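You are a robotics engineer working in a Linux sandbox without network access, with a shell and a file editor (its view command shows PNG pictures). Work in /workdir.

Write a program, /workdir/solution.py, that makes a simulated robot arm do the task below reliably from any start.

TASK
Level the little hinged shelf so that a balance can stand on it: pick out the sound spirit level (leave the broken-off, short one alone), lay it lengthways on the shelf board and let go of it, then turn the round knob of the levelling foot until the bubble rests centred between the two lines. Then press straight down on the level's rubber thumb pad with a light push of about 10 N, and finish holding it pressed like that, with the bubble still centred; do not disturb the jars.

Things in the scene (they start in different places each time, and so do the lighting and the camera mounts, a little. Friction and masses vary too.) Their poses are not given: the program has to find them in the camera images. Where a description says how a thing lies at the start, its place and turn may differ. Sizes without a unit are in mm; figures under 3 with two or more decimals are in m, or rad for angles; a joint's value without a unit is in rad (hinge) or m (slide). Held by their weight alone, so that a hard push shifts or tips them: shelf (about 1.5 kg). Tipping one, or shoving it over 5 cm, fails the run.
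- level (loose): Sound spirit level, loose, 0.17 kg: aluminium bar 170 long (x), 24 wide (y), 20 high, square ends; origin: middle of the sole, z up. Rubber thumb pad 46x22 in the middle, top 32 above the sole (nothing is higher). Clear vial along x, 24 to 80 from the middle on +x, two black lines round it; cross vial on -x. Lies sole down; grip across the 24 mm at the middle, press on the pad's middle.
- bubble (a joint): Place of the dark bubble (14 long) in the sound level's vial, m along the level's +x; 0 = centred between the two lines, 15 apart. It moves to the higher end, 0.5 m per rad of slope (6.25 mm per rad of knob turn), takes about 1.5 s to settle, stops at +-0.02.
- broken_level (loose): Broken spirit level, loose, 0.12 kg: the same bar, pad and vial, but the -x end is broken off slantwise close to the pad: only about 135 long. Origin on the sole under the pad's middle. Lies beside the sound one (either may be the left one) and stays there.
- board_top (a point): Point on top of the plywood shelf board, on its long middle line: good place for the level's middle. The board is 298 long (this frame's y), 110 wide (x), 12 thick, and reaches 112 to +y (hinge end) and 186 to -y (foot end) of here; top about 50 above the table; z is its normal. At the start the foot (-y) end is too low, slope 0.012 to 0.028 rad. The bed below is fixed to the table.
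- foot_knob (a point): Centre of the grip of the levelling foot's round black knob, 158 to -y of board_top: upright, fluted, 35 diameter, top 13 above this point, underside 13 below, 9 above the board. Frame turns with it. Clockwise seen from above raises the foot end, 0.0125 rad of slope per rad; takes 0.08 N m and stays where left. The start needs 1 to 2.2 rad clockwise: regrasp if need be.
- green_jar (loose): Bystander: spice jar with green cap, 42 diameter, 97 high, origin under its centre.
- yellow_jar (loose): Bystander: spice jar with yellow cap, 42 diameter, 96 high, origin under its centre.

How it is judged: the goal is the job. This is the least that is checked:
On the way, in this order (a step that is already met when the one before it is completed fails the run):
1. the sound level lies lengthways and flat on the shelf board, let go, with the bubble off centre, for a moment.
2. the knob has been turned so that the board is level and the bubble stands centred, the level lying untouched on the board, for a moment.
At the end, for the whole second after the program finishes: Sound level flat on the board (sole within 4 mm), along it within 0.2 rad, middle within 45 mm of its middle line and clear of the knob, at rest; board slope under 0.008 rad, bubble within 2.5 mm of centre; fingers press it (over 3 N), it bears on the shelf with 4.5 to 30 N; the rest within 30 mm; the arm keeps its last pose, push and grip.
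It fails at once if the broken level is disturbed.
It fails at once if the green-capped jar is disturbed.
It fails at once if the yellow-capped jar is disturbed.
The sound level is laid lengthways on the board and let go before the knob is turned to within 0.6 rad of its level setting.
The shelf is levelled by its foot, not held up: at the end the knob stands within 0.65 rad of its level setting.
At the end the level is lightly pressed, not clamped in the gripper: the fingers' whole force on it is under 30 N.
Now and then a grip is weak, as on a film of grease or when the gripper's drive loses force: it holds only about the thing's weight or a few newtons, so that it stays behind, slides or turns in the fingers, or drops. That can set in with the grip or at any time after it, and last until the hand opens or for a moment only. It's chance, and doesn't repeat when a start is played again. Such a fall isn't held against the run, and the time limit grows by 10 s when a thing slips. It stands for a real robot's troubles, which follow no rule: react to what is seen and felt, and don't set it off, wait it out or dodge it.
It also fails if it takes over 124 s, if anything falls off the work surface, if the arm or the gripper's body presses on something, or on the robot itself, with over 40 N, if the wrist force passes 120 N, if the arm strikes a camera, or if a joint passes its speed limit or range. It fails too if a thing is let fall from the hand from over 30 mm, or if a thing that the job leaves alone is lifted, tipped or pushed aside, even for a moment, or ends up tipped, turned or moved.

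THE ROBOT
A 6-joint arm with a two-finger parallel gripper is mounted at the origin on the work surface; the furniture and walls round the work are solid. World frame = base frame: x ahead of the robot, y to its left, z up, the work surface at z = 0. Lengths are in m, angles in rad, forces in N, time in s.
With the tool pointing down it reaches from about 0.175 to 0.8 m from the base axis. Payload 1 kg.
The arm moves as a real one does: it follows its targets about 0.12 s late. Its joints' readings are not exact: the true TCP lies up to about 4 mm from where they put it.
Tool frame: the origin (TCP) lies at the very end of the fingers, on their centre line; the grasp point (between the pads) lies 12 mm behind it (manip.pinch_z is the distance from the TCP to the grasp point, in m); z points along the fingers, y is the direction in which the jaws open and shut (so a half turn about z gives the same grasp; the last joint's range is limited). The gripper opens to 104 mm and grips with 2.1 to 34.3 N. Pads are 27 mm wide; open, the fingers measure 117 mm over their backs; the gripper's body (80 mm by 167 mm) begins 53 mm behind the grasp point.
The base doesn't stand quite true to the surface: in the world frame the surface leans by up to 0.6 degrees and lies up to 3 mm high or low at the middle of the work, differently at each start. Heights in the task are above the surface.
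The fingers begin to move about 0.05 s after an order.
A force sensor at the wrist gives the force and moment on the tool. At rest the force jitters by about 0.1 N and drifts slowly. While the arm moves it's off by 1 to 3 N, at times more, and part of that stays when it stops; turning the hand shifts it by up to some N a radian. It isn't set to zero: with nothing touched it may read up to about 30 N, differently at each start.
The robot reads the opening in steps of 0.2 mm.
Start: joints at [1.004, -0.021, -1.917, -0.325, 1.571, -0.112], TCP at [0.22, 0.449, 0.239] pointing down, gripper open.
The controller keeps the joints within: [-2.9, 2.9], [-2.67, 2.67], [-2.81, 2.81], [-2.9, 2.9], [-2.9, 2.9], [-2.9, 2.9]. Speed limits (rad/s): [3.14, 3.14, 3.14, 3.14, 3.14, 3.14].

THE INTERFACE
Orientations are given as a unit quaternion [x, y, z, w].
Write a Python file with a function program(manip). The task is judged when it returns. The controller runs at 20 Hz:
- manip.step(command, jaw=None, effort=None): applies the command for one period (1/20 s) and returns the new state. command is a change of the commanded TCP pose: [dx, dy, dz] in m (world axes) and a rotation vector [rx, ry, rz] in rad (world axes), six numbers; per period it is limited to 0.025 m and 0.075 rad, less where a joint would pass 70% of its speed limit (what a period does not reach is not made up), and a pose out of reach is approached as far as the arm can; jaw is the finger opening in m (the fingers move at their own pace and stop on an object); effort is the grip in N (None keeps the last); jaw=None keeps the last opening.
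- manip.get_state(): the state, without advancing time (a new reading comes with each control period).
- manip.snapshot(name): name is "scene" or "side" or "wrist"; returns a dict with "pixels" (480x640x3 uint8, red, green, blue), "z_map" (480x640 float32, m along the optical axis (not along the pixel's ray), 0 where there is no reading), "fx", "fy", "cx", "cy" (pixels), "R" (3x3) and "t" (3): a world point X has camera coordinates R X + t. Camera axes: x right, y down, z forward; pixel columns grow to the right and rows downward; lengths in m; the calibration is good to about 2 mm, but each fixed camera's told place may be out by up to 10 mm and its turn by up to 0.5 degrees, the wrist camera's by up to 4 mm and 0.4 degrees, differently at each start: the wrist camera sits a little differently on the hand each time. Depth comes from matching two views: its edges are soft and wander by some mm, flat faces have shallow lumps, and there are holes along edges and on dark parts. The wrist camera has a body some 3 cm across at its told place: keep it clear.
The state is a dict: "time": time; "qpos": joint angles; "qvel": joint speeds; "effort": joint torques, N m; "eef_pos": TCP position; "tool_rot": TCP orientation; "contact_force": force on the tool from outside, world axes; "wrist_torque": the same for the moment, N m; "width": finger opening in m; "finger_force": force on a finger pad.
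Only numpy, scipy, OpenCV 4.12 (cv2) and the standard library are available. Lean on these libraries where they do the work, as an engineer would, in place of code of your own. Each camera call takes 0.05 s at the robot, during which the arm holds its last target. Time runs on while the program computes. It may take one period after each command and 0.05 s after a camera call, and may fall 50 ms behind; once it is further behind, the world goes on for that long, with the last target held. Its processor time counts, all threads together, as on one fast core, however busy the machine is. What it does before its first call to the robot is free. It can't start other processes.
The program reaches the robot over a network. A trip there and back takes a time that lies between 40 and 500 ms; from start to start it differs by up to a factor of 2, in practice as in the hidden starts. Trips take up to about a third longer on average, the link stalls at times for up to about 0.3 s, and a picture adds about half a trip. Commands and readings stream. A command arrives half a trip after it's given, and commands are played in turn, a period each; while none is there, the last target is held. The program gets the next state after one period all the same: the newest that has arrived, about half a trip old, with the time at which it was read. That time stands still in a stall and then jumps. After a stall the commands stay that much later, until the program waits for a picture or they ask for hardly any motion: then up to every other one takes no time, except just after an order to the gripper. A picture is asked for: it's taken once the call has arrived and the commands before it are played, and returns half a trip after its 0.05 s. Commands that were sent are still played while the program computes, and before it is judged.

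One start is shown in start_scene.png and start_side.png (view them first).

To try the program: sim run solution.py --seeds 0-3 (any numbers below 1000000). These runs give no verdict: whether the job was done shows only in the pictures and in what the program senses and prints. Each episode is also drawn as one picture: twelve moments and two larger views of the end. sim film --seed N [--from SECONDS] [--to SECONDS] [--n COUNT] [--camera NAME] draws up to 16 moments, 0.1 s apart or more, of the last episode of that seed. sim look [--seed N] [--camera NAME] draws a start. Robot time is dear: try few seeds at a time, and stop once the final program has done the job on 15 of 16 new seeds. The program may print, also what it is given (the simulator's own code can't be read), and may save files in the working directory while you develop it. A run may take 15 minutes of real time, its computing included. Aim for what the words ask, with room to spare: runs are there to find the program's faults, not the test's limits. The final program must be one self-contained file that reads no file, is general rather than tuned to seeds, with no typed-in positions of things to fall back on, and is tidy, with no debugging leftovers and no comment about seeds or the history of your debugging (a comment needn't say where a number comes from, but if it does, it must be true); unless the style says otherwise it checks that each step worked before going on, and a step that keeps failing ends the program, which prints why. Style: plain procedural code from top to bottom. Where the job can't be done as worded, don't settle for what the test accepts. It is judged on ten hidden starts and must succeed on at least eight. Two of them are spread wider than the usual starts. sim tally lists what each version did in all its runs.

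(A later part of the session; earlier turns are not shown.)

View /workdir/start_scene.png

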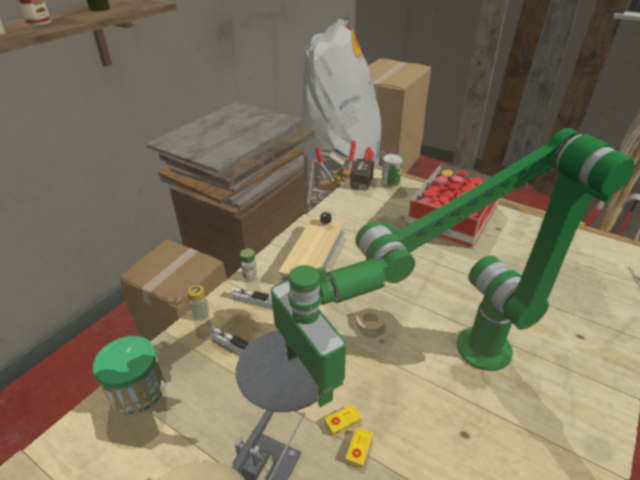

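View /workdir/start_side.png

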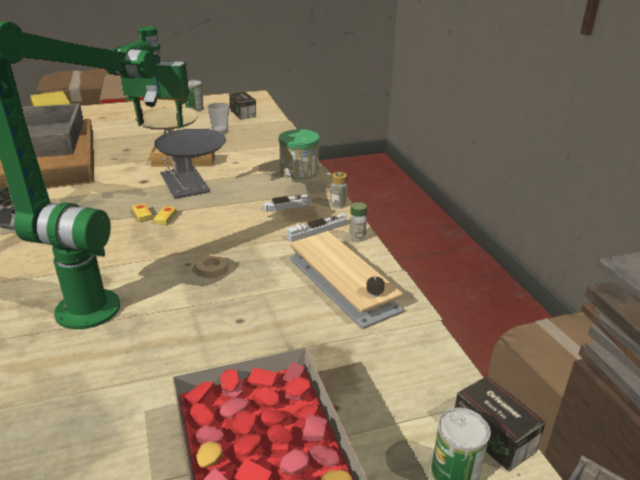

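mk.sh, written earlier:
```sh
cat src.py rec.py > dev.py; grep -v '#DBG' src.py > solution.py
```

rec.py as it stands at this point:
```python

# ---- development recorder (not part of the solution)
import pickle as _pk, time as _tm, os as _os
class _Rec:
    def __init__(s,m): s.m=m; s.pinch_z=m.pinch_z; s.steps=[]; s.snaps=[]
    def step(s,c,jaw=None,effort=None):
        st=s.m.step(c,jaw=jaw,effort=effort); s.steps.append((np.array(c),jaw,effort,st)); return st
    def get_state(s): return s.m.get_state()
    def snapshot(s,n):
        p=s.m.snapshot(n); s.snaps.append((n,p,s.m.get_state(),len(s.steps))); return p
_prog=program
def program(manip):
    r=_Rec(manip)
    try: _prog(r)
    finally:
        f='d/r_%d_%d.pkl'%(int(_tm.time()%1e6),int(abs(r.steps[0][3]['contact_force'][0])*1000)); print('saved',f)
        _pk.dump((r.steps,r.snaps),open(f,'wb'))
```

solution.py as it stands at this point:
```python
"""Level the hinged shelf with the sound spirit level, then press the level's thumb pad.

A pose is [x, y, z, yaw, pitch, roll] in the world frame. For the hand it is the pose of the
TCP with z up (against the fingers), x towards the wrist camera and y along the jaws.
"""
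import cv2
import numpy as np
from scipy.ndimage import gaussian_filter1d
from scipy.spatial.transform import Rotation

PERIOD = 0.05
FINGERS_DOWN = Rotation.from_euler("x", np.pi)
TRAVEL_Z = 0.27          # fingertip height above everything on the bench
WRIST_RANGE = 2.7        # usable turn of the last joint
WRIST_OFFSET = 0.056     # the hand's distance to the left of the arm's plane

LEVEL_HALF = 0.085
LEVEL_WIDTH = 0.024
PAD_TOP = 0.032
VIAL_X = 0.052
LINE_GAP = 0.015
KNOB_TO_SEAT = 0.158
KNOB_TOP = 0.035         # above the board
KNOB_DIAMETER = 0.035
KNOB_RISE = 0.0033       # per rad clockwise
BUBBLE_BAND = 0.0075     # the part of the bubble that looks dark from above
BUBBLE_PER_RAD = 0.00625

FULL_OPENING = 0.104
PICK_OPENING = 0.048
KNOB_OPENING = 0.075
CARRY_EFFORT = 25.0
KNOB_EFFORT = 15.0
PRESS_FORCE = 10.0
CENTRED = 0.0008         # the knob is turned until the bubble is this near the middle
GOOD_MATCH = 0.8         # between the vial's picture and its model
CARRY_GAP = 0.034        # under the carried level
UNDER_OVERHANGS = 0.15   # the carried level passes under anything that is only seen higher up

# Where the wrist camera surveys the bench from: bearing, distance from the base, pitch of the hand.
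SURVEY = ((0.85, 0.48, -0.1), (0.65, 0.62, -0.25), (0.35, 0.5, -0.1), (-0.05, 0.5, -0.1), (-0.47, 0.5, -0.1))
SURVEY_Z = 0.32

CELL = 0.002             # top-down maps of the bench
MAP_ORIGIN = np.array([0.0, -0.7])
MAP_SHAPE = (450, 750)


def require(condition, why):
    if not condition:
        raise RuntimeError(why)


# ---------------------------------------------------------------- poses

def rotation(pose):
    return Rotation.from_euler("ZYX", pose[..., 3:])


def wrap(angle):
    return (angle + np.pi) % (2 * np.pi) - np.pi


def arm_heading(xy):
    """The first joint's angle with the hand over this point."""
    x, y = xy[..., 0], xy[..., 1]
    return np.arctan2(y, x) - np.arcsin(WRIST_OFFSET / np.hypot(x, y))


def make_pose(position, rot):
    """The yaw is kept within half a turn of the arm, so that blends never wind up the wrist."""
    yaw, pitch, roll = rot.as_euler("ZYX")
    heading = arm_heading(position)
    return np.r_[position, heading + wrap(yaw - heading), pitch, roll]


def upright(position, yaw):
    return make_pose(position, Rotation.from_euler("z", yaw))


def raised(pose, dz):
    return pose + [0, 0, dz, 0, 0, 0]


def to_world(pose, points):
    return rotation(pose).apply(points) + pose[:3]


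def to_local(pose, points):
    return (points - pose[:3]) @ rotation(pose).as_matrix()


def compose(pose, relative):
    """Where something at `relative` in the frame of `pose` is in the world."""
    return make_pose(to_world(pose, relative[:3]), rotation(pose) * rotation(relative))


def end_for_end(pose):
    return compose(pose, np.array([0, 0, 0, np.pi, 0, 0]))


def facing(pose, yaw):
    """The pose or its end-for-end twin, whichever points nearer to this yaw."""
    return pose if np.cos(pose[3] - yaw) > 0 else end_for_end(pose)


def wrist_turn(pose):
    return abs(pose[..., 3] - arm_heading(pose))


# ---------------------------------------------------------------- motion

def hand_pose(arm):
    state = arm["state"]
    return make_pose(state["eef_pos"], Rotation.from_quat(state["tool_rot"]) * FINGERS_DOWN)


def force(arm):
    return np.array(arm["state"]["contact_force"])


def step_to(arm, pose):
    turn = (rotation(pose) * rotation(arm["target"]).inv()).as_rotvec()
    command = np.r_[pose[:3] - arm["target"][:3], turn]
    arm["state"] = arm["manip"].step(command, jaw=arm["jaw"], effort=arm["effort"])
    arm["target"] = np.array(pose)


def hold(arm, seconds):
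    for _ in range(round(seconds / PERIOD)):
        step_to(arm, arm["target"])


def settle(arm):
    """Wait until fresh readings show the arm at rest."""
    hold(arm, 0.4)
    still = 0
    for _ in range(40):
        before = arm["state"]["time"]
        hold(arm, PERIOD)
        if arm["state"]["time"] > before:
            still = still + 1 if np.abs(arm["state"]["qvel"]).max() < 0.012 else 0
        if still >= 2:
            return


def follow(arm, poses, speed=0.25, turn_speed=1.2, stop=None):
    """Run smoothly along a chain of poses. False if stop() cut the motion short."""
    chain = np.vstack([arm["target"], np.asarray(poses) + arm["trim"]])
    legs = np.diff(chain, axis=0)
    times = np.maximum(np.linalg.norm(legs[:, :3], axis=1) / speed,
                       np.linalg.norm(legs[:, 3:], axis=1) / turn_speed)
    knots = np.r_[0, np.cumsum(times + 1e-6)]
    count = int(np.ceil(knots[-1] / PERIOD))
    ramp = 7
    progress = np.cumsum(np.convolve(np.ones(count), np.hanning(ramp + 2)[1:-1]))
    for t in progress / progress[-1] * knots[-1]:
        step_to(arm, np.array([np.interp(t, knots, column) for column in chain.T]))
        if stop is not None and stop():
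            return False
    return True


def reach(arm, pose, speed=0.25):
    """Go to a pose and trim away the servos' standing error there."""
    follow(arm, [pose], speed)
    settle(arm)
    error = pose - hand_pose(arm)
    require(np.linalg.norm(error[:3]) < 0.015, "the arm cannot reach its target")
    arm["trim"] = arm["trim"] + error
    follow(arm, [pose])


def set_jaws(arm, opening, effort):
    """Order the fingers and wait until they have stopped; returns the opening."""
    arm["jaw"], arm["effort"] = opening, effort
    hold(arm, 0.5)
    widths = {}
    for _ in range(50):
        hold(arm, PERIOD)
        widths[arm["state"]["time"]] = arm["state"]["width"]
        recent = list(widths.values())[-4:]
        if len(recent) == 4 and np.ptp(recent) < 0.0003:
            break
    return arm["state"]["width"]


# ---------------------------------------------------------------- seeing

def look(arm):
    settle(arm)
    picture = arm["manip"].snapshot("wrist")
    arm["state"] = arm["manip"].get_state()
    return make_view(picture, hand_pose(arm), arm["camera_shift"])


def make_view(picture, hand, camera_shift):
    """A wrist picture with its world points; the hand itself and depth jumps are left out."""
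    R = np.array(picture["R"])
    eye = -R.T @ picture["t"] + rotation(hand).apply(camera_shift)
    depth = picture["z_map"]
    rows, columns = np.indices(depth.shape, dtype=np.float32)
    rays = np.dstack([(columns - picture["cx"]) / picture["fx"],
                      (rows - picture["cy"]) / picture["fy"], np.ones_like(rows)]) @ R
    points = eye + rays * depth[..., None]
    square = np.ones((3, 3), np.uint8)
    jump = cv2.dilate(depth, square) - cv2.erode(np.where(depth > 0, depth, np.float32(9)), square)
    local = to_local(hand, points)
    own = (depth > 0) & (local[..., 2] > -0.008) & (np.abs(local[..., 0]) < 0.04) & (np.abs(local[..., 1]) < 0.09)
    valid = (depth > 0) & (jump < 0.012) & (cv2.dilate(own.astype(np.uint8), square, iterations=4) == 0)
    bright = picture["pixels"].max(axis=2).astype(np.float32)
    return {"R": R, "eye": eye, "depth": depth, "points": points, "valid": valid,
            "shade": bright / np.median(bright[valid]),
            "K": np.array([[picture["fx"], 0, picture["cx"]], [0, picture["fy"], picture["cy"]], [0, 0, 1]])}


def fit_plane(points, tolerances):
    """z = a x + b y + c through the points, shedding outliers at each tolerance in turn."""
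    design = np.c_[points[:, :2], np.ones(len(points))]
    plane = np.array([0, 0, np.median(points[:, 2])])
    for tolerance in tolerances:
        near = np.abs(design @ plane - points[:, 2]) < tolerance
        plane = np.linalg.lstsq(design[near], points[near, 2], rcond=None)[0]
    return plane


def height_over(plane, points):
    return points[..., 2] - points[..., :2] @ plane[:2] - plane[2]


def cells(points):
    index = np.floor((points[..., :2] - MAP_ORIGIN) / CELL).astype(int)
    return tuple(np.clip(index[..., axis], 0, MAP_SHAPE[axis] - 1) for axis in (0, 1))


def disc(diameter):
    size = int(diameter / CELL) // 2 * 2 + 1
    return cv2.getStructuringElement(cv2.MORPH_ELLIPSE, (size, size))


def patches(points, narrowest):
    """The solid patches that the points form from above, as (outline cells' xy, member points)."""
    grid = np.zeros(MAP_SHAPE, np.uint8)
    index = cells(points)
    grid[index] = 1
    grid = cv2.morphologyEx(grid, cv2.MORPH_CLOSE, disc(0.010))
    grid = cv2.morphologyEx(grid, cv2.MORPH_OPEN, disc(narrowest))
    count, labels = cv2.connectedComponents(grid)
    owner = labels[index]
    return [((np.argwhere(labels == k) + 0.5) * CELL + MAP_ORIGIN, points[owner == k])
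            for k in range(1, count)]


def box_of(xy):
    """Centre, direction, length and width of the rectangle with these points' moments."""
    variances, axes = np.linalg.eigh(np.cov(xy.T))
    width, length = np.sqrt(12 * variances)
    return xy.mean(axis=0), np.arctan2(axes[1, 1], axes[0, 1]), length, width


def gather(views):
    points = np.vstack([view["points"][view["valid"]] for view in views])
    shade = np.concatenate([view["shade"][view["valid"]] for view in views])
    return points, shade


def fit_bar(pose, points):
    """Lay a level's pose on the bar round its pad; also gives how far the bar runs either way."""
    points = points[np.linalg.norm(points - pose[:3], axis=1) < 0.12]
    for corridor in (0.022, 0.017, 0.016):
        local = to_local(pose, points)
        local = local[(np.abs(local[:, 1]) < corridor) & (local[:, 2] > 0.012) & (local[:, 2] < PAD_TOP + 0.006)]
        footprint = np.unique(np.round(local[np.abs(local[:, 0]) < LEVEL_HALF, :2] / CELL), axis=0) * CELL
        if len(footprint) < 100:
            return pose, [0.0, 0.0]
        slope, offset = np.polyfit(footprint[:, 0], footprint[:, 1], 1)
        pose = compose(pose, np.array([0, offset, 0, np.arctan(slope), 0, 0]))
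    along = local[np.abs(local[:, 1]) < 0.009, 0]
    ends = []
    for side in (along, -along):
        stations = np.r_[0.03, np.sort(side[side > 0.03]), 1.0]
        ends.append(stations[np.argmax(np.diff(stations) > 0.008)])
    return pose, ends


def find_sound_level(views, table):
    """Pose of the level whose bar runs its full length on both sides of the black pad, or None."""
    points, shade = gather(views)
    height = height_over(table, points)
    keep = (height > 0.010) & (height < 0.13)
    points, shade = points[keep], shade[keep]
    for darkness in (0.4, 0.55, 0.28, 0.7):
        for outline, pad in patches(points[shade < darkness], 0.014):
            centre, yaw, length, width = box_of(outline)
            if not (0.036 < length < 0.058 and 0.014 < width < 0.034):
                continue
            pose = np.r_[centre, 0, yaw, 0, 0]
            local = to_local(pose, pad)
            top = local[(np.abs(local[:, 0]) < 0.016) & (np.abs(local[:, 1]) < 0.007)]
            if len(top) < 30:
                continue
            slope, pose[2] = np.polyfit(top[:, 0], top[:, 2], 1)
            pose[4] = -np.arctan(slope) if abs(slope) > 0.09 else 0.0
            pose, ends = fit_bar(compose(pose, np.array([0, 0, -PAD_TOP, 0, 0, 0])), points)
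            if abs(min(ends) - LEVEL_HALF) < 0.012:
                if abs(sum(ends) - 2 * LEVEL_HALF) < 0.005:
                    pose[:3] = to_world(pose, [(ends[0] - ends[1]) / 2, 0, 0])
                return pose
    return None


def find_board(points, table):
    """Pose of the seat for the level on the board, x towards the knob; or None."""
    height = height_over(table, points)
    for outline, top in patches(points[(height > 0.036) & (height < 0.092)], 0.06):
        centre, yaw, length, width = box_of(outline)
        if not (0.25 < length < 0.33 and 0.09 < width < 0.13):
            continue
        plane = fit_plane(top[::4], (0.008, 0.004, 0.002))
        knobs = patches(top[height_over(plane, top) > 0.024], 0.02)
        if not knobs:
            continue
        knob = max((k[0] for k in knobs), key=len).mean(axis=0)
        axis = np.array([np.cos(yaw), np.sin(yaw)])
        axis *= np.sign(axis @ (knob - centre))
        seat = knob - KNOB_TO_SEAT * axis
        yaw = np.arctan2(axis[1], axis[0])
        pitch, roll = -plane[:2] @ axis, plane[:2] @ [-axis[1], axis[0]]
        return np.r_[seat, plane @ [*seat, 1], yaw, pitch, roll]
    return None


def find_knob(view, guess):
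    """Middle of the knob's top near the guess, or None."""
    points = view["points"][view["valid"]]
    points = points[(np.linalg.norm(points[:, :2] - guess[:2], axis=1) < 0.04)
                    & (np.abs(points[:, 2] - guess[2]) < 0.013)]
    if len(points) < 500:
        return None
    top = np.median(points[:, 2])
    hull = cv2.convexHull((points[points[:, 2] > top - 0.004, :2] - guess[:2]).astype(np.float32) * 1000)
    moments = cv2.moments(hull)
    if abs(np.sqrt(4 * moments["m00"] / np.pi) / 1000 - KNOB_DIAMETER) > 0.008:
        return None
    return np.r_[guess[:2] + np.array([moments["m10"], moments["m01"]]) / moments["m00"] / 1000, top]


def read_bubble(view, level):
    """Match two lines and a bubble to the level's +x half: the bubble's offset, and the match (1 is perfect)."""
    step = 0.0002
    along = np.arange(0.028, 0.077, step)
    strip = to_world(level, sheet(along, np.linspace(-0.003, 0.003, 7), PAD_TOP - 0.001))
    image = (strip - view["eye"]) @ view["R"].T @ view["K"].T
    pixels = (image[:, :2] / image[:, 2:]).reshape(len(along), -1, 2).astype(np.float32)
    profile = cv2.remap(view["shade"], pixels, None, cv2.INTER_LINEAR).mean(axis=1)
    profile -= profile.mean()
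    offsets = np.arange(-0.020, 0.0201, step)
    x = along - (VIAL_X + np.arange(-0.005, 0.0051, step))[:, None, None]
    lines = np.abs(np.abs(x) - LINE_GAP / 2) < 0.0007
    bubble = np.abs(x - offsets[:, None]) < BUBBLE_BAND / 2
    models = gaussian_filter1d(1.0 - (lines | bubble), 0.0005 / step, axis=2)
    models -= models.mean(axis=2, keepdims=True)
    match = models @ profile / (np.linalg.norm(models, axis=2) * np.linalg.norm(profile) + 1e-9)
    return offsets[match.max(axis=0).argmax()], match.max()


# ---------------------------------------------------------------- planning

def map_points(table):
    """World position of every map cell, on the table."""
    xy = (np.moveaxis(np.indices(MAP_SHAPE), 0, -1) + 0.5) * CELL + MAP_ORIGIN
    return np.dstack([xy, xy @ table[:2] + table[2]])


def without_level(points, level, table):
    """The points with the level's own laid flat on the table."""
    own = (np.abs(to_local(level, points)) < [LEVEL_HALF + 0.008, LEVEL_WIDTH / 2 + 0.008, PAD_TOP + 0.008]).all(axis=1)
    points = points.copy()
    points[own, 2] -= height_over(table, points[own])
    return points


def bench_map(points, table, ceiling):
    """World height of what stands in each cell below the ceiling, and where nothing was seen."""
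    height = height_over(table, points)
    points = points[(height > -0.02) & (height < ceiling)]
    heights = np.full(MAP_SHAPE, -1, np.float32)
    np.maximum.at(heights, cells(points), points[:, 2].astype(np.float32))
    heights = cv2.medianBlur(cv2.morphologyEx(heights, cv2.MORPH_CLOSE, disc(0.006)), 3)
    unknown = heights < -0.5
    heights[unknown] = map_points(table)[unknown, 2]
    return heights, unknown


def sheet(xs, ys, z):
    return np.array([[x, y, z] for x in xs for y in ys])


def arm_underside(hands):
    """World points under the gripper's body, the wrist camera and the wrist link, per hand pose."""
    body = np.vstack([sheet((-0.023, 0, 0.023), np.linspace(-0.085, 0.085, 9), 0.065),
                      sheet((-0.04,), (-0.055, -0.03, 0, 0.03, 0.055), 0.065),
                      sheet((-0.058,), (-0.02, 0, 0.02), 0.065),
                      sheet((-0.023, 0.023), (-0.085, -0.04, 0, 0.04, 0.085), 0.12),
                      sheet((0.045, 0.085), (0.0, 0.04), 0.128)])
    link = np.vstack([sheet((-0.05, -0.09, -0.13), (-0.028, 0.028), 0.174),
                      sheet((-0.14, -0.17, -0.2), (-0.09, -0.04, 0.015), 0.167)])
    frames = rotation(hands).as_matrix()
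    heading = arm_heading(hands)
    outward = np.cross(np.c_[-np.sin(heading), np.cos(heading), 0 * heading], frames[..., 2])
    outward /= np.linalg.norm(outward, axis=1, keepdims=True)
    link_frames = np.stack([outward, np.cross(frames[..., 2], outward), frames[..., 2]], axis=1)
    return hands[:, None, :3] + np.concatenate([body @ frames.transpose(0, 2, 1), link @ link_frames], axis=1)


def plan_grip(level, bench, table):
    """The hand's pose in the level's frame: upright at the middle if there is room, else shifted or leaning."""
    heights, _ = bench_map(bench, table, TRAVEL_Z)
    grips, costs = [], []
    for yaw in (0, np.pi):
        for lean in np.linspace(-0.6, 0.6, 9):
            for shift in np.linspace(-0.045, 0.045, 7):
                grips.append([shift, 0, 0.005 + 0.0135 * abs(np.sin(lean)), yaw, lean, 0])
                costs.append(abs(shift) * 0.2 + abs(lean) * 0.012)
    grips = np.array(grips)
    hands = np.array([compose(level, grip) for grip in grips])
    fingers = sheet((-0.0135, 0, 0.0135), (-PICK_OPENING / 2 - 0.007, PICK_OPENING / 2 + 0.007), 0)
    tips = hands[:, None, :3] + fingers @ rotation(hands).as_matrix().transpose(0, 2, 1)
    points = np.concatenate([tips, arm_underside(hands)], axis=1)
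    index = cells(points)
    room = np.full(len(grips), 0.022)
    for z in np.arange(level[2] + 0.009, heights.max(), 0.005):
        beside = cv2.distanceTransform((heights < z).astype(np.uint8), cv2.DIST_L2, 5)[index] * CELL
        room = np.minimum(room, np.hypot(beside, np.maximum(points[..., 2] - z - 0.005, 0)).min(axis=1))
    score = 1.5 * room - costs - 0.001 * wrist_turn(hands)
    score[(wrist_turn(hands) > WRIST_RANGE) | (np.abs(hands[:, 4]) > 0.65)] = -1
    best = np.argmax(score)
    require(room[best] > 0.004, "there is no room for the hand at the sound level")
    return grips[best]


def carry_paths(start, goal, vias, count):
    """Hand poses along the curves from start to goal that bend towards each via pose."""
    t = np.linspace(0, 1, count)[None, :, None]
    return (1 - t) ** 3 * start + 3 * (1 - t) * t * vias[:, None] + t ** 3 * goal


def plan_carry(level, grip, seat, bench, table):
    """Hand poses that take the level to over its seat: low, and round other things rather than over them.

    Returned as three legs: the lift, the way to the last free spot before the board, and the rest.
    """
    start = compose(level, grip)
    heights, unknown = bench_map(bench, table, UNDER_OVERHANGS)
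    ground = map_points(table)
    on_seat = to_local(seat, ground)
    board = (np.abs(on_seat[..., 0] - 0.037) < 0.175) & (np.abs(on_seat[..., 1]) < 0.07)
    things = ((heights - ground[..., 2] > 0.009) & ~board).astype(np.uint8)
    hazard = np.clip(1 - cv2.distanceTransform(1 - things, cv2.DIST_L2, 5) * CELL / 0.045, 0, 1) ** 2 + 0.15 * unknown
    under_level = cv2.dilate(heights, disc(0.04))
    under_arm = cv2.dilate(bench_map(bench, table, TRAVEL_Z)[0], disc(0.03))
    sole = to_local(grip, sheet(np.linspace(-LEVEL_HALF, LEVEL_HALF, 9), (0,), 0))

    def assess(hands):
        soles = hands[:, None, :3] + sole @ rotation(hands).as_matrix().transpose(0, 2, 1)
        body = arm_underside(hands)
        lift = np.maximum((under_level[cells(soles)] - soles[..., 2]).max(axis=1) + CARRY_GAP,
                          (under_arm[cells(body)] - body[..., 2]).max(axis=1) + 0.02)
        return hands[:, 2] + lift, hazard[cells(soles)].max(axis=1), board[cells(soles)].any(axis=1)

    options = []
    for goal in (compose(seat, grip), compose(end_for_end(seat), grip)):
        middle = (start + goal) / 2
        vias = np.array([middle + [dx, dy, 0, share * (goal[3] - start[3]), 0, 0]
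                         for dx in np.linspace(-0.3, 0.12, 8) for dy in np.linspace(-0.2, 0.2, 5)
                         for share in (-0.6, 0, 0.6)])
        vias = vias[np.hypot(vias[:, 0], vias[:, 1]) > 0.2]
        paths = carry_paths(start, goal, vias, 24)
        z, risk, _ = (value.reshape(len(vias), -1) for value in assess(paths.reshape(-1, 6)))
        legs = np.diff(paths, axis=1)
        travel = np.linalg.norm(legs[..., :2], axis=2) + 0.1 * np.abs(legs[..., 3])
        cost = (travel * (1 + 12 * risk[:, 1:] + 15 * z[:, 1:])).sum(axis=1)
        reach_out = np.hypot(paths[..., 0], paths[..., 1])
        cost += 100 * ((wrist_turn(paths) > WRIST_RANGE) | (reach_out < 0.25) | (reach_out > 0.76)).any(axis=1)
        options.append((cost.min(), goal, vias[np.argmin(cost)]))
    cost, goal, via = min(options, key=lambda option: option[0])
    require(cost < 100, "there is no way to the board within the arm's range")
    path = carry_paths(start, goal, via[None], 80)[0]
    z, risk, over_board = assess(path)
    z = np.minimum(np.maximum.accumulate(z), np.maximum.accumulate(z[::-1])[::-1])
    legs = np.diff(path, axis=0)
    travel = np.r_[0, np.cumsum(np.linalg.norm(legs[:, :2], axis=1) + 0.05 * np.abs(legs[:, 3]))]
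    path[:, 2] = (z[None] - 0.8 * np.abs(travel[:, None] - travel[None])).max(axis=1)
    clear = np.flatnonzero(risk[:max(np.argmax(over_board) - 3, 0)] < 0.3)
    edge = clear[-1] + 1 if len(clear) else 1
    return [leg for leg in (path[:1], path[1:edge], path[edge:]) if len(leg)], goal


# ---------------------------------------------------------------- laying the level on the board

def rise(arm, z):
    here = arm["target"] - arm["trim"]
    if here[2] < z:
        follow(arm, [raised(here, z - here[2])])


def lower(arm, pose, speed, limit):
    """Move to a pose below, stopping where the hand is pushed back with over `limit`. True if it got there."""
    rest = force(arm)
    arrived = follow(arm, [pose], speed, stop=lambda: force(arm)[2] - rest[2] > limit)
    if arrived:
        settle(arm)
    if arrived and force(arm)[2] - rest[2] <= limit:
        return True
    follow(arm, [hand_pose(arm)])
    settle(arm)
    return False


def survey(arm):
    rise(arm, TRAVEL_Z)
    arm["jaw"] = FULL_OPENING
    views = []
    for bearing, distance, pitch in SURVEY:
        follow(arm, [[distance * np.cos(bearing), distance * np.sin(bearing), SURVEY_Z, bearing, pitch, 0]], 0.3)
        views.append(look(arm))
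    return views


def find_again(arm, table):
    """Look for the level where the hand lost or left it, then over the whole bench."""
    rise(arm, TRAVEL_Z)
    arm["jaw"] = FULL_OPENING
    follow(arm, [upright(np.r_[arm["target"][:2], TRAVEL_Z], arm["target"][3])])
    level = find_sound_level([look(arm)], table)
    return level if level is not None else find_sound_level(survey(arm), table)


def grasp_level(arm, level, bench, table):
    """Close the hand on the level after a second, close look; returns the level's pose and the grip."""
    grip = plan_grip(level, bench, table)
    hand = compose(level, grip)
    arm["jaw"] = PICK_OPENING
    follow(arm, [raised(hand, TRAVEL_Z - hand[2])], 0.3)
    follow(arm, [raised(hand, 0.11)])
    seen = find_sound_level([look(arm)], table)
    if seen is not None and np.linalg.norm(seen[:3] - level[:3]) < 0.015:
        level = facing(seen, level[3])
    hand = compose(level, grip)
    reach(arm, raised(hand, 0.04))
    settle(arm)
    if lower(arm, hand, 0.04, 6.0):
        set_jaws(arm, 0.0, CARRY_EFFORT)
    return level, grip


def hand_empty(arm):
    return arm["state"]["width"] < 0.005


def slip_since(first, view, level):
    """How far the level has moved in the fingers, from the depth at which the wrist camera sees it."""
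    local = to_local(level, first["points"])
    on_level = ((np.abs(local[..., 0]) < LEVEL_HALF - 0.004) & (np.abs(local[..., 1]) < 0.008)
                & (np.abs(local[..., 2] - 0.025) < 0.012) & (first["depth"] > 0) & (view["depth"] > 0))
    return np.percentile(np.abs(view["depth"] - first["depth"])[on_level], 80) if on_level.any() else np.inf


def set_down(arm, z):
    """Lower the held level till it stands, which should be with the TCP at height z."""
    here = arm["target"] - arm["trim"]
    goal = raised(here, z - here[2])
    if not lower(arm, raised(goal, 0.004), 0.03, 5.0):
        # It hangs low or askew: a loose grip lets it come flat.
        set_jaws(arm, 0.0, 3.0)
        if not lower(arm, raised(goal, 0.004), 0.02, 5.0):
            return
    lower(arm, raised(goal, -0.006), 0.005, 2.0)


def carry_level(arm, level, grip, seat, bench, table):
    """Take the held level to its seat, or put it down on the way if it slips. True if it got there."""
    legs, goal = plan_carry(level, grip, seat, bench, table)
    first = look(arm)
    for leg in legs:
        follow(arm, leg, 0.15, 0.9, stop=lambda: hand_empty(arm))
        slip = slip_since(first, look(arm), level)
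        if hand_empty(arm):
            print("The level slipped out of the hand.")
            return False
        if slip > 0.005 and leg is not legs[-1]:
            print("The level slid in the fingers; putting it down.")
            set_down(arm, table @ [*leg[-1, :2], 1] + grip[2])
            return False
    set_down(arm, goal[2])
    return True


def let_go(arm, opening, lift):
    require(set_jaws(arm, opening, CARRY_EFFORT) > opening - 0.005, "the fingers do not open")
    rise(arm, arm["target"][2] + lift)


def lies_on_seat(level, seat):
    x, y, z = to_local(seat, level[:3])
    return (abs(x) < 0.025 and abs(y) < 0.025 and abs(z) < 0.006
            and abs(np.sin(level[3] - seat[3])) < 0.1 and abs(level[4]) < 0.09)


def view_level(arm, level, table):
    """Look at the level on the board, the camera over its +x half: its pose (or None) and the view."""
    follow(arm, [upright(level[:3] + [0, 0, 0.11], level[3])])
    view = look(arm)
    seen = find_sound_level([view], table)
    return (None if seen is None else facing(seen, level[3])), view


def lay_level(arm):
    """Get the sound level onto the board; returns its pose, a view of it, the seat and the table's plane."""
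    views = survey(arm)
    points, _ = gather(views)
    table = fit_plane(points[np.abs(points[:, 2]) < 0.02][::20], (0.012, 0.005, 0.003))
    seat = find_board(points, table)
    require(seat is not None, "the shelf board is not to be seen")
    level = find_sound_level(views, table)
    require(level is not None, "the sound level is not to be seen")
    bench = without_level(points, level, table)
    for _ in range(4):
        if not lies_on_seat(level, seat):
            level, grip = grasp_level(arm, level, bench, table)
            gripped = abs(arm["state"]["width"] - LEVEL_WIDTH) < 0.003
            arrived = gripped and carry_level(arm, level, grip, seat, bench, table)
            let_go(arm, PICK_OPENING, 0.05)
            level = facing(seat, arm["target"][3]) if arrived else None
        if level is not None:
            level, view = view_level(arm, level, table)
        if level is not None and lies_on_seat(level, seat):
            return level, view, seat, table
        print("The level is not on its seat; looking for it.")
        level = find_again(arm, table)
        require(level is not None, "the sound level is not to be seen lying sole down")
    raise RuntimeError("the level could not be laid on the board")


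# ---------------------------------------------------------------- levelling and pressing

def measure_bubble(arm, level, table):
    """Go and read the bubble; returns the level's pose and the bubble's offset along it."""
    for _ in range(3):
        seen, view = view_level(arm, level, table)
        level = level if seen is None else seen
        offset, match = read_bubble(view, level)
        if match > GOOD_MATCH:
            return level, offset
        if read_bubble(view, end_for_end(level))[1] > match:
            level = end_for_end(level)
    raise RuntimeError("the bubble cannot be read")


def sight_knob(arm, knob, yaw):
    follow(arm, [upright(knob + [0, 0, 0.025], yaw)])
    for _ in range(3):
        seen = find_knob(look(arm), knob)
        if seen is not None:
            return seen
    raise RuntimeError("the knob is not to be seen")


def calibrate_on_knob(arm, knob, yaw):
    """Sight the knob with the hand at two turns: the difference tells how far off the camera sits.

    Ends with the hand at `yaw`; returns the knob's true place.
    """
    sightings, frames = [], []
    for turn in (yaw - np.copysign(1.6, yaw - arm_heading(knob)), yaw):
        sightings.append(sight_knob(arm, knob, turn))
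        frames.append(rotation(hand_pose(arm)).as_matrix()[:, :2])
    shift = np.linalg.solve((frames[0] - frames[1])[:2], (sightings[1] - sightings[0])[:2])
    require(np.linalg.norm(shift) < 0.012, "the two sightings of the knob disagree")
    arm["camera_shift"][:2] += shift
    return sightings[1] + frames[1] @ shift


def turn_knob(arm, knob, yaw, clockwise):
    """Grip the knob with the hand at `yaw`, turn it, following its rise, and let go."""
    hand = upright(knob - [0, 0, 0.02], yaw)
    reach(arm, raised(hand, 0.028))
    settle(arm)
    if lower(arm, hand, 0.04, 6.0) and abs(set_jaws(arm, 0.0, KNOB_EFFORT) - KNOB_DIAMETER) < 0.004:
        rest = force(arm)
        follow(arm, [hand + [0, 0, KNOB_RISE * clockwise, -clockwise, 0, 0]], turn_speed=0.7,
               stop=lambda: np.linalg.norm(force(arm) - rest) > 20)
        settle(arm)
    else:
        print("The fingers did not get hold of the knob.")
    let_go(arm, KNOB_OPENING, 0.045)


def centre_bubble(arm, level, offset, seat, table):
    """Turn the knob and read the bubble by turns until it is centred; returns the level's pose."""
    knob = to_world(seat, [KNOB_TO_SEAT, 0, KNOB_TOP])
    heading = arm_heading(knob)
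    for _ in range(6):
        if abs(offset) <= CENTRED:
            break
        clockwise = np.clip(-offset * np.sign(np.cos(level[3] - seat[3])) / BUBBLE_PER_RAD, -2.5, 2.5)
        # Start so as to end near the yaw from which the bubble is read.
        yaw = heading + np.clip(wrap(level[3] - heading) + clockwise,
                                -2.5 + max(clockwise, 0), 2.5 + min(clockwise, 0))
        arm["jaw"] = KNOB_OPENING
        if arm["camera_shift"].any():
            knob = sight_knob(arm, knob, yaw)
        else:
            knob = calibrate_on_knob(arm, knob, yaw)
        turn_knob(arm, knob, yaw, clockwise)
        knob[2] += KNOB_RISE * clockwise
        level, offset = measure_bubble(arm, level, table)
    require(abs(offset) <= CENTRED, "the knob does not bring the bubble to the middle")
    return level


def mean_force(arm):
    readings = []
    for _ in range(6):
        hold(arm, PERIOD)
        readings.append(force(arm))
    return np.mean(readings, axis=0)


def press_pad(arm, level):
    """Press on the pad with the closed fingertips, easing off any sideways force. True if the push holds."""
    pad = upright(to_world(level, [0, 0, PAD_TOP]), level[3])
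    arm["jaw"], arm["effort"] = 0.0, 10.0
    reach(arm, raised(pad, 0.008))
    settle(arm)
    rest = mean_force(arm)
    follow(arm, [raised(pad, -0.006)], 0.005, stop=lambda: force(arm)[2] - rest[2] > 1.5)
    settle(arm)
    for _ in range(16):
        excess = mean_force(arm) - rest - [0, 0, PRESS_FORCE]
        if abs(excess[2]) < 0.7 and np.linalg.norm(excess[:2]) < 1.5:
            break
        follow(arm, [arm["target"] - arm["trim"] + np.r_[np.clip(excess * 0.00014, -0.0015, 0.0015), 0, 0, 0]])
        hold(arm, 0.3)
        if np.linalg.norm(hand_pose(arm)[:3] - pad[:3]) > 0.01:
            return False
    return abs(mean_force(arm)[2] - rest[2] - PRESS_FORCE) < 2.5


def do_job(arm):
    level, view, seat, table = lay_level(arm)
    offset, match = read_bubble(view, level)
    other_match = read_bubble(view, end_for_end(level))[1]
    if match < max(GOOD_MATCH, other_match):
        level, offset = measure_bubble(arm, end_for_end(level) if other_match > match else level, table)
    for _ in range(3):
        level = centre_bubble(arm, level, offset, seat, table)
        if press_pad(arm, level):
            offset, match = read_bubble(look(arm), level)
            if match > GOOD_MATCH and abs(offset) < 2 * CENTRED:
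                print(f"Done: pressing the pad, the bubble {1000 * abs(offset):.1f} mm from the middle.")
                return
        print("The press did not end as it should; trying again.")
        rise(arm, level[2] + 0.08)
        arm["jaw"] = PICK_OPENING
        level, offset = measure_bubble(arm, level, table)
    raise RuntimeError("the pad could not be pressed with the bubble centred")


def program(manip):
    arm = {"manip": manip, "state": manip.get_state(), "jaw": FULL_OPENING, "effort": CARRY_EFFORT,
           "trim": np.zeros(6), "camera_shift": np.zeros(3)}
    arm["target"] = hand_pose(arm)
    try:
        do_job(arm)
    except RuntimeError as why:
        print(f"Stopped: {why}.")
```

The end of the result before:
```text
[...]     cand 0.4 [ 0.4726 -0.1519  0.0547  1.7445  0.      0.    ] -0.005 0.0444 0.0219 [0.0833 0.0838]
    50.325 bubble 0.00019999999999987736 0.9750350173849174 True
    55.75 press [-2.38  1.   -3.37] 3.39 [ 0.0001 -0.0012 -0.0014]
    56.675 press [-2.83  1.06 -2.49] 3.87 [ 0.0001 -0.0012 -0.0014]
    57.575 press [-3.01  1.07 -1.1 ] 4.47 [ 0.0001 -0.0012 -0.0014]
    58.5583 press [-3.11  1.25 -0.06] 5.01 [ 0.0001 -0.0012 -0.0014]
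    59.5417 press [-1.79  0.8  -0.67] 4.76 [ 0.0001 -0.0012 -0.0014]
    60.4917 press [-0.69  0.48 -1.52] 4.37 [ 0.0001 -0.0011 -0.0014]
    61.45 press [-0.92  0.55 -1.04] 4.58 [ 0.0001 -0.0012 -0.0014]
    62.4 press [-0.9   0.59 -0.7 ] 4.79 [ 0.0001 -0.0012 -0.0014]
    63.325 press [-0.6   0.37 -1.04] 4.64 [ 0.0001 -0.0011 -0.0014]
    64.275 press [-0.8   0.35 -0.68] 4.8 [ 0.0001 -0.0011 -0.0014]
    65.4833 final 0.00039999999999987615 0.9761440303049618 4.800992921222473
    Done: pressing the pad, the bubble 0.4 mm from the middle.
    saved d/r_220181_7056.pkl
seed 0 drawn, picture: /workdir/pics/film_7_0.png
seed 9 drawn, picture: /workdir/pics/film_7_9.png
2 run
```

```bash
cd /workdir; sim film --seed 0 --from 17 --to 26 --n 6 --camera side; sim film --seed 9 --from 17 --to 25 --n 6 --camera scene; ls -t pics | head -3
```

```text
picture: /workdir/pics/part_0_0.png
picture: /workdir/pics/part_1_9.png
part_1_9.png
part_0_0.png
film_7_9.png
```

View /workdir/pics/part_0_0.png

View /workdir/pics/part_1_9.png

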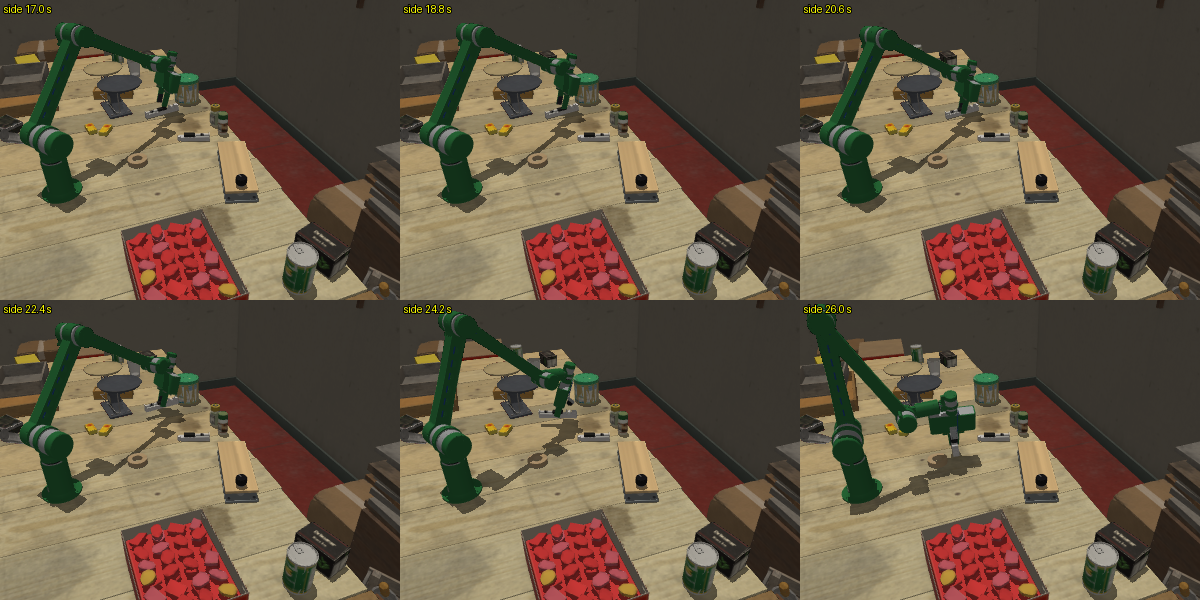

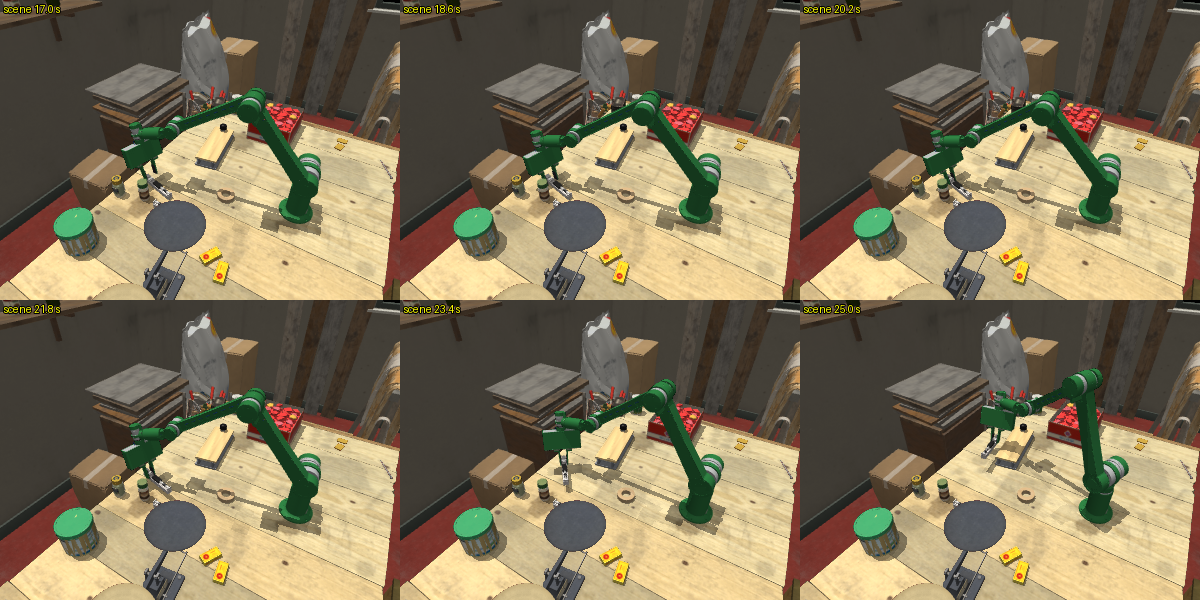

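```bash
cd /workdir; python3 - <<'E'
s=open('src.py').read()
def rep(a,b):
    global s
    assert s.count(a)==1,a
    s=s.replace(a,b)
rep('''def find_sound_level(views, table):
    """Pose of the level whose bar runs its full length on both sides of the black pad, or None."""
''','''def find_sound_level(views, table, known=None):
    """Pose of the level whose bar runs its full length on both sides of the black pad, or None.

    At the place of a level already known to be sound, one whole half in view is enough.
    """
''')
rep('''            if abs(min(ends) - LEVEL_HALF) < 0.012:
''','''            same = known is not None and np.linalg.norm(pose[:3] - known[:3]) < 0.016
            if abs((max(ends) if same else min(ends)) - LEVEL_HALF) < 0.012:
''')
rep('''    seen = find_sound_level([look(arm)], table)
    if seen''','''    seen = find_sound_level([look(arm)], table, level)
    if seen''')
rep("seen[:3] - level[:3]) < 0.015","seen[:3] - level[:3]) < 0.02")
rep("seen = find_sound_level([view], table)","seen = find_sound_level([view], table, level)")
rep("excess * 0.00014","excess * 0.00018")
rep("abs(excess[2]) < 0.7","abs(excess[2]) < 0.8")
rep("rest[2] > 1.5)","rest[2] > 2.5)")
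rep('''        options.append((cost.min()''','''        body = arm_underside(goal[None])[0]
        cost += 10 * (body[:, 2] < under_arm[cells(body)] + 0.005).any()
        options.append((cost.min()''')
open('src.py','w').write(s)
s=open('rec.py').read()
rep("    try: _prog(r)\n    finally:\n","    a=manip.snapshot('side')\n    try: _prog(r)\n    finally:\n        b=manip.snapshot('side')\n")
rep("_pk.dump((r.steps,r.snaps),open(f,'wb'))","_pk.dump((r.steps,r.snaps),open(f,'wb')); cv2.imwrite(f[:-3]+'png',np.hstack([x[130:380,200:470,::-1] for x in (b['pixels'],np.clip(cv2.absdiff(a['pixels'],b['pixels'])*3.,0,255).astype('u1'))]))")
open('rec.py','w').write(s)
E
sh mk.sh; sim run dev.py --seeds 2,3,11,14,20,23 > o.txt; grep -v -e 'cand' -e 'knob dia' -e 'grasp err' o.txt
```

```text
seed 2: ran (72.51 s, 0.82 s of it while the program computed)
  peaks (forces smoothed over 0.04 s; joint_speed as a share of its limit): {'wrist_N': 12.01, 'joint_speed': 0.38}
  printed:
    grip [ 0.     0.     0.007  0.    -0.15   0.   ] 0.022
    21.5667 width 0.023829 [ -0.86288123  -5.46632841 -19.46798753]
    carry 1.2121287124440498 [ 6.000e-01  3.150e-01  3.300e-02  1.366e+00 -1.630e-01 -1.000e-03] [ 0.62  -0.079  0.057  1.319 -0.176 -0.002] [0.047 0.053 0.053 0.054 0.054 0.054 0.06  0.064 0.097 0.096] 56
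    24.7167 slip 0.0011882186 0.023829 [ -0.5888465   -5.53961268 -21.28252978]
    28.25 slip 0.0012136996 0.023829 [ -0.39531902  -5.08956048 -21.25724164]
    32.1167 slip 0.0012209862 0.023829 [ -0.46383378  -4.72328513 -21.5711428 ]
    36.7583 down [ 0.0005 -0.      0.      0.0006  0.0013 -0.0024] [  0.62790069  -5.38089567 -16.92495452]
    40.1167 laid [0.00188388 0.0008037  0.00089586] 0.010199999999999817 0.9908045079768977 0.6343872210668043
    shift [0.00280372 0.00081259]
    53.775 turned 1.6319999999999706 1.6309452926893835 [-3.26412316  1.13702891  6.92044986] 0.034644999999999995
    57.5333 bubble -0.00020000000000012022 0.985720766184574 True
    63.1583 press [-3.29  0.36 -1.87] 4.23 [ 0.0001 -0.0016  0.0006]
    64.125 press [-4.07  0.54 -0.04] 5.19 [ 0.0001 -0.0016  0.0005]
    65.0417 press [-2.61  0.18  0.23] 5.11 [ 0.0001 -0.0016  0.0005]
    65.9917 press [-0.   -0.3  -1.68] 4.24 [ 0.0001 -0.0015  0.0005]
    66.95 press [-0.29 -0.17 -1.57] 4.45 [ 0.0001 -0.0015  0.0005]
    67.9 press [-0.84 -0.11 -0.98] 4.73 [ 0.0001 -0.0015  0.0005]
    68.8333 press [-1.3   0.01 -0.14] 5.12 [ 0.0001 -0.0015  0.0005]
    70.3333 final -1.214306433183765e-16 0.9922394870450724 5.118151205593335
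    Done: pressing the pad, the bubble 0.0 mm from the middle.
    saved d/r_220352_481.pkl
seed 3: ran (69.53 s, 0.86 s of it while the program computed)
  peaks (forces smoothed over 0.04 s; joint_speed as a share of its limit): {'wrist_N': 12.76, 'joint_speed': 0.39}
  printed:
    grip [0.    0.    0.005 0.    0.    0.   ] 0.022
    21.3667 width 0.023829 [6.09024468 0.09865421 0.45550351]
    carry 1.163018359272868 [ 0.36   0.3    0.03   1.567 -0.008 -0.006] [ 0.428 -0.094  0.054  1.656 -0.016 -0.012] [0.043 0.043 0.059 0.083 0.084 0.084 0.084 0.084 0.092 0.091] 58
    24.3 slip 0.0011588559 0.023829 [ 5.85620294  0.37431941 -1.35867244]
    27.675 slip 0.0012275875 0.023829 [ 5.65000078e+00 -3.56546514e-04 -1.72000607e+00]
    30.8917 slip 0.0012023598 0.023829 [ 6.07940691  0.08802286 -1.12564612]
    35.2667 down [ 0.0012 -0.0011  0.0006  0.0005  0.0025 -0.0021] [ 6.99253928 -0.23431445  3.69486797]
    38.5833 laid [-0.00015763  0.00051433  0.00069128] 0.006599999999999839 0.9887608609223008 0.6558499748091053
    shift [4.66183358e-05 2.55472109e-04]
    51.5333 turned 1.055999999999974 1.0537493379880645 [-0.87075016  1.43440839  6.55927219] 0.034644999999999995
    55.2167 bubble -1.214306433183765e-16 0.9865222090414085 True
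    61.15 press [-3.27  1.4   0.95] 5.33 [-0.0008 -0.0024 -0.0011]
    62.1917 press [-2.84  1.31  1.35] 5.53 [-0.0008 -0.0023 -0.0011]
    63.1083 press [ 1.33 -0.22 -3.2 ] 3.18 [-0.0008 -0.0022 -0.001 ]
    64.0833 press [ 0.75 -0.03 -3.65] 3.11 [-0.0008 -0.0022 -0.001 ]
    65.025 press [-3.86  1.48  1.89] 5.99 [-0.0009 -0.0023 -0.0011]
    66.0083 press [-1.24  0.66  0.57] 5.0 [-0.0008 -0.0023 -0.0011]
    67.3583 final 0.00019999999999987736 0.9830585692777561 4.997269108595503
    Done: pressing the pad, the bubble 0.2 mm from the middle.
    saved d/r_220346_6340.pkl
seed 11: ran (70.24 s, 0.83 s of it while the program computed)
  peaks (forces smoothed over 0.04 s; joint_speed as a share of its limit): {'wrist_N': 11.78, 'joint_speed': 0.38}
  printed:
    grip [0.    0.    0.005 0.    0.    0.   ] 0.022
    21.1583 width 0.023829 [-9.91199017  6.95373648 -7.42569008]
    carry 0.6572262697852355 [ 0.551 -0.137  0.027  1.234 -0.01  -0.002] [ 0.607 -0.189  0.053  1.261 -0.019 -0.003] [0.038 0.04  0.04  0.04  0.065 0.088 0.09  0.091 0.091 0.09 ] 41
    24.1667 slip 0.0011791111 0.023829 [-10.10056295   6.78651603  -9.77125904]
    27.35 slip 0.0011971802 0.023829 [-10.40139017   6.59142502  -9.6998159 ]
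    29.475 slip 0.0012215137 0.023829 [-10.70062729   6.27482597  -9.10779632]
    33.8083 down [ 0.0018 -0.0003  0.0003  0.     -0.0021 -0.0048] [-10.06308079   6.10406514  -3.31994973]
    37.025 laid [0.00153971 0.00294017 0.00081349] 0.012399999999999804 0.992777485857396 0.7792082799420742
    shift [0.00295583 0.00138202]
    50.6833 turned 1.9839999999999685 1.9816172355956965 [-7.09051775  4.36477228  7.90573585] 0.034644999999999995
    54.9 bubble -1.214306433183765e-16 0.9810484699761924 True
    60.1333 press [-2.42  1.09 -2.78] 3.7 [ 0.     -0.0013  0.0014]
    61.0417 press [-2.99  1.37 -1.52] 4.19 [ 0.     -0.0014  0.0014]
    62.0333 press [-3.46  1.58  0.69] 5.43 [ 0.     -0.0014  0.0013]
    62.9333 press [-0.57  0.78 -1.22] 4.39 [ 0.     -0.0013  0.0013]
    63.9333 press [-0.36  0.57 -1.33] 4.56 [ 0.     -0.0013  0.0013]
    64.925 press [-0.78  0.69 -0.86] 4.79 [ 0.     -0.0013  0.0013]
    65.875 press [-0.37  0.36 -0.94] 4.75 [ 0.     -0.0013  0.0013]
    66.7417 press [-0.52  0.38 -0.64] 4.88 [ 0.     -0.0013  0.0013]
    68.1667 final -1.214306433183765e-16 0.9886205188810074 4.881061028245313
    Done: pressing the pad, the bubble 0.0 mm from the middle.
    saved d/r_220348_10485.pkl
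seed 14: ran (69.8 s, 0.97 s of it while the program computed)
  peaks (forces smoothed over 0.04 s; joint_speed as a share of its limit): {'wrist_N': 11.11, 'joint_speed': 0.38}
  printed:
    grip [0.    0.    0.009 0.    0.3   0.   ] 0.022
    20.7167 width 0.023829 [ 8.98892516  6.68681954 -3.37545353]
    carry 0.754556969327912 [ 0.585  0.026  0.037  1.769  0.295 -0.003] [ 0.483 -0.034  0.062  1.78   0.29  -0.006] [0.048 0.058 0.058 0.067 0.067 0.067 0.082 0.098 0.099 0.099] 54
    23.7083 slip 0.0011759908 0.023829 [ 9.09790481  6.50558882 -5.4611353 ]
    27.0417 slip 0.0012372226 0.023829 [ 9.02453774  6.28842073 -5.56593721]
    29.15 slip 0.001230225 0.023829 [ 9.13402685  6.51422732 -5.17199632]
    33.6917 down [ 0.0012 -0.0001  0.0008 -0.0004  0.0013 -0.0027] [ 9.97948475  5.99442111 -1.00095953]
    36.9083 laid [3.19283059e-03 1.40521205e-03 8.79975724e-05] 0.006999999999999836 0.9865784905665126 0.6724712745733548
    shift [0.00135781 0.00077889]
    49.5 turned 1.1199999999999737 1.1157973469824785 [-2.65502313  0.71152341  4.95877053] 0.034644999999999995
    53.1 bubble 0.00019999999999987736 0.9812359941476225 True
    58.8333 press [-2.73  0.35 -1.13] 4.4 [-0.0001 -0.0018 -0.0011]
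    59.7 press [-2.9   0.34 -0.37] 4.78 [-0.0001 -0.0018 -0.0011]
    60.7333 press [-2.77  0.38  0.8 ] 5.35 [-0.0001 -0.0018 -0.0011]
    61.6917 press [ 0.45 -0.03 -2.01] 3.85 [-0.0001 -0.0017 -0.0011]
    62.6417 press [ 0.05  0.02 -1.81] 3.94 [-0.0001 -0.0017 -0.0011]
    63.5917 press [-0.34  0.03 -1.71] 4.06 [-0.0001 -0.0017 -0.0011]
    64.5 press [-0.61 -0.04 -1.33] 4.24 [-0.0001 -0.0017 -0.0011]
    65.4833 press [-0.75 -0.02 -0.97] 4.39 [-0.0001 -0.0017 -0.0011]
    66.4417 press [-0.94 -0.12 -0.48] 4.62 [-0.0001 -0.0018 -0.0011]
    67.75 final 0.00019999999999987736 0.9886652330969924 4.621157537621912
    Done: pressing the pad, the bubble 0.2 mm from the middle.
    saved d/r_220346_8813.pkl
seed 20: ran (84.24 s, 1.49 s of it while the program computed)
  peaks (forces smoothed over 0.04 s; joint_speed as a share of its limit): {'wrist_N': 10.41, 'joint_speed': 0.38}
  printed:
    grip [0.    0.    0.005 0.    0.    0.   ] 0.022
    19.7333 width 0.023998 [15.74381186 -2.69554084  3.42096298]
    carry 0.9235472460481382 [ 0.436  0.164  0.033  1.672 -0.007 -0.002] [ 0.433 -0.128  0.058  1.614 -0.013 -0.004] [0.042 0.043 0.043 0.044 0.044 0.052 0.08  0.097 0.096 0.096] 47
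    22.3417 slip 0.05788224 0.000507 [15.34391488 -2.97648414  3.09031362]
    The level slipped out of the hand.
    The level is not on its seat; looking for it.
    grip [0.    0.    0.005 0.    0.    0.   ] 0.022
    33.4167 width 0.023829 [15.48129498 -2.77985471  3.12916814]
    carry 0.9163490192080775 [ 0.435  0.163  0.033  1.67  -0.007 -0.002] [ 0.433 -0.128  0.058  1.614 -0.013 -0.004] [0.042 0.043 0.043 0.044 0.044 0.052 0.08  0.097 0.096 0.096] 47
    36.3083 slip 0.0011814148 0.023829 [15.71007989 -3.1123817   1.20888333]
    38.6583 slip 0.0011651039 0.023829 [13.42626286 -3.49489251  1.28652276]
    41.8583 slip 0.0011553213 0.023829 [13.49227195 -3.81129083  1.23238541]
    46.0917 down [ 0.0009 -0.0006  0.     -0.0025  0.0022 -0.0026] [14.93982647 -4.37701949  6.51644668]
    48.9 laid [0.00010325 0.00034151 0.00029052] 0.007799999999999831 0.6688379574616465 0.961324724976148
    53.0583 bubble -0.009000000000000067 0.9721615635960998 True
    shift [-8.37886671e-05 -5.54015737e-07]
    64.9333 turned 1.4400000000000106 1.435909308074738 [-2.47375087 -3.65966395  4.98490589] 0.034644999999999995
    68.6417 bubble -0.00020000000000012022 0.9793908768246025 True
    74.375 press [-2.65  1.15 -0.73] 4.38 [ 0.0001  0.0019 -0.0013]
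    75.3167 press [-2.64  1.27 -0.02] 4.79 [ 0.0001  0.0019 -0.0013]
    76.2833 press [-1.3   0.86 -0.2 ] 4.6 [ 0.0001  0.0018 -0.0013]
    77.225 press [ 0.3   0.44 -1.57] 3.96 [ 0.0001  0.0018 -0.0013]
    78.1667 press [-0.12  0.61 -1.31] 4.05 [ 0.0001  0.0018 -0.0013]
    79.075 press [-0.24  0.62 -1.13] 4.17 [ 0.0001  0.0018 -0.0013]
    80.0417 press [-0.4   0.66 -0.91] 4.3 [ 0.0001  0.0018 -0.0013]
    81.0333 press [-0.48  0.75 -0.55] 4.44 [ 0.0001  0.0018 -0.0013]
    82.1917 final -0.00020000000000012022 0.9802597939221681 4.4441874935466785
    Done: pressing the pad, the bubble 0.2 mm from the middle.
    saved d/r_220498_15006.pkl
seed 23: ran (65.38 s, 0.93 s of it while the program computed)
  peaks (forces smoothed over 0.04 s; joint_speed as a share of its limit): {'wrist_N': 11.43, 'joint_speed': 0.38}
  printed:
    grip [ 0.     0.     0.009  3.142 -0.3    0.   ] 0.022
    19.425 width 0.023829 [-18.57933462   9.43441926  -1.07346081]
    carry 0.9960606830781549 [ 0.594  0.328  0.041  1.417 -0.306 -0.002] [ 0.601  0.004  0.066  1.33  -0.312 -0.003] [0.051 0.051 0.051 0.052 0.052 0.057 0.08  0.104 0.104 0.104] 49
    21.975 slip 0.0012096197 0.023829 [-18.36736029   9.13740292  -2.93744761]
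    24.4417 slip 0.0012293428 0.023829 [-18.86935331  12.59780809  -3.17831656]
    27.4417 slip 0.0012067199 0.023829 [-18.91329197  12.8983571   -3.06645735]
    31.5917 down [ 0.0015  0.      0.0004 -0.0006 -0.0021 -0.0036] [-17.62741805  12.42318942   2.78297566]
    35.0917 laid [-0.00081142  0.00174021  0.00098187] 0.008799999999999825 0.9897573483151483 0.7009979908123181
    shift [0.00113885 0.00048075]
    47.3333 turned 1.407999999999972 1.4051026302036513 [ 1.07698061 -3.77373173  6.2714837 ] 0.034644999999999995
    51.3833 bubble 0.00019999999999987736 0.9855364727827445 True
    57.4667 press [-2.91 -0.16 -2.32] 3.87 [ 0.0005 -0.0013 -0.0031]
    58.3583 press [-3.79 -0.14 -0.43] 4.77 [ 0.0005 -0.0013 -0.0032]
    59.375 press [-3.3  -0.32  0.56] 5.23 [ 0.0005 -0.0013 -0.0032]
    60.3417 press [-0.02 -0.2  -1.58] 4.11 [ 0.0005 -0.0012 -0.0031]
    61.275 press [-0.53 -0.1  -1.11] 4.34 [ 0.0005 -0.0012 -0.0031]
    62.225 press [-0.92 -0.08 -0.61] 4.64 [ 0.0005 -0.0012 -0.0032]
    63.475 final 0.00019999999999987736 0.9911873188053117 4.640447002899464
    Done: pressing the pad, the bubble 0.2 mm from the middle.
    saved d/r_220451_18360.pkl
seed 2 drawn, picture: /workdir/pics/film_13_2.png
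seed 3 drawn, picture: /workdir/pics/film_13_3.png
seed 11 drawn, picture: /workdir/pics/film_13_11.png
seed 14 drawn, picture: /workdir/pics/film_13_14.png
seed 20 drawn, picture: /workdir/pics/film_13_20.png
seed 23 drawn, picture: /workdir/pics/film_13_23.png
6 run
```

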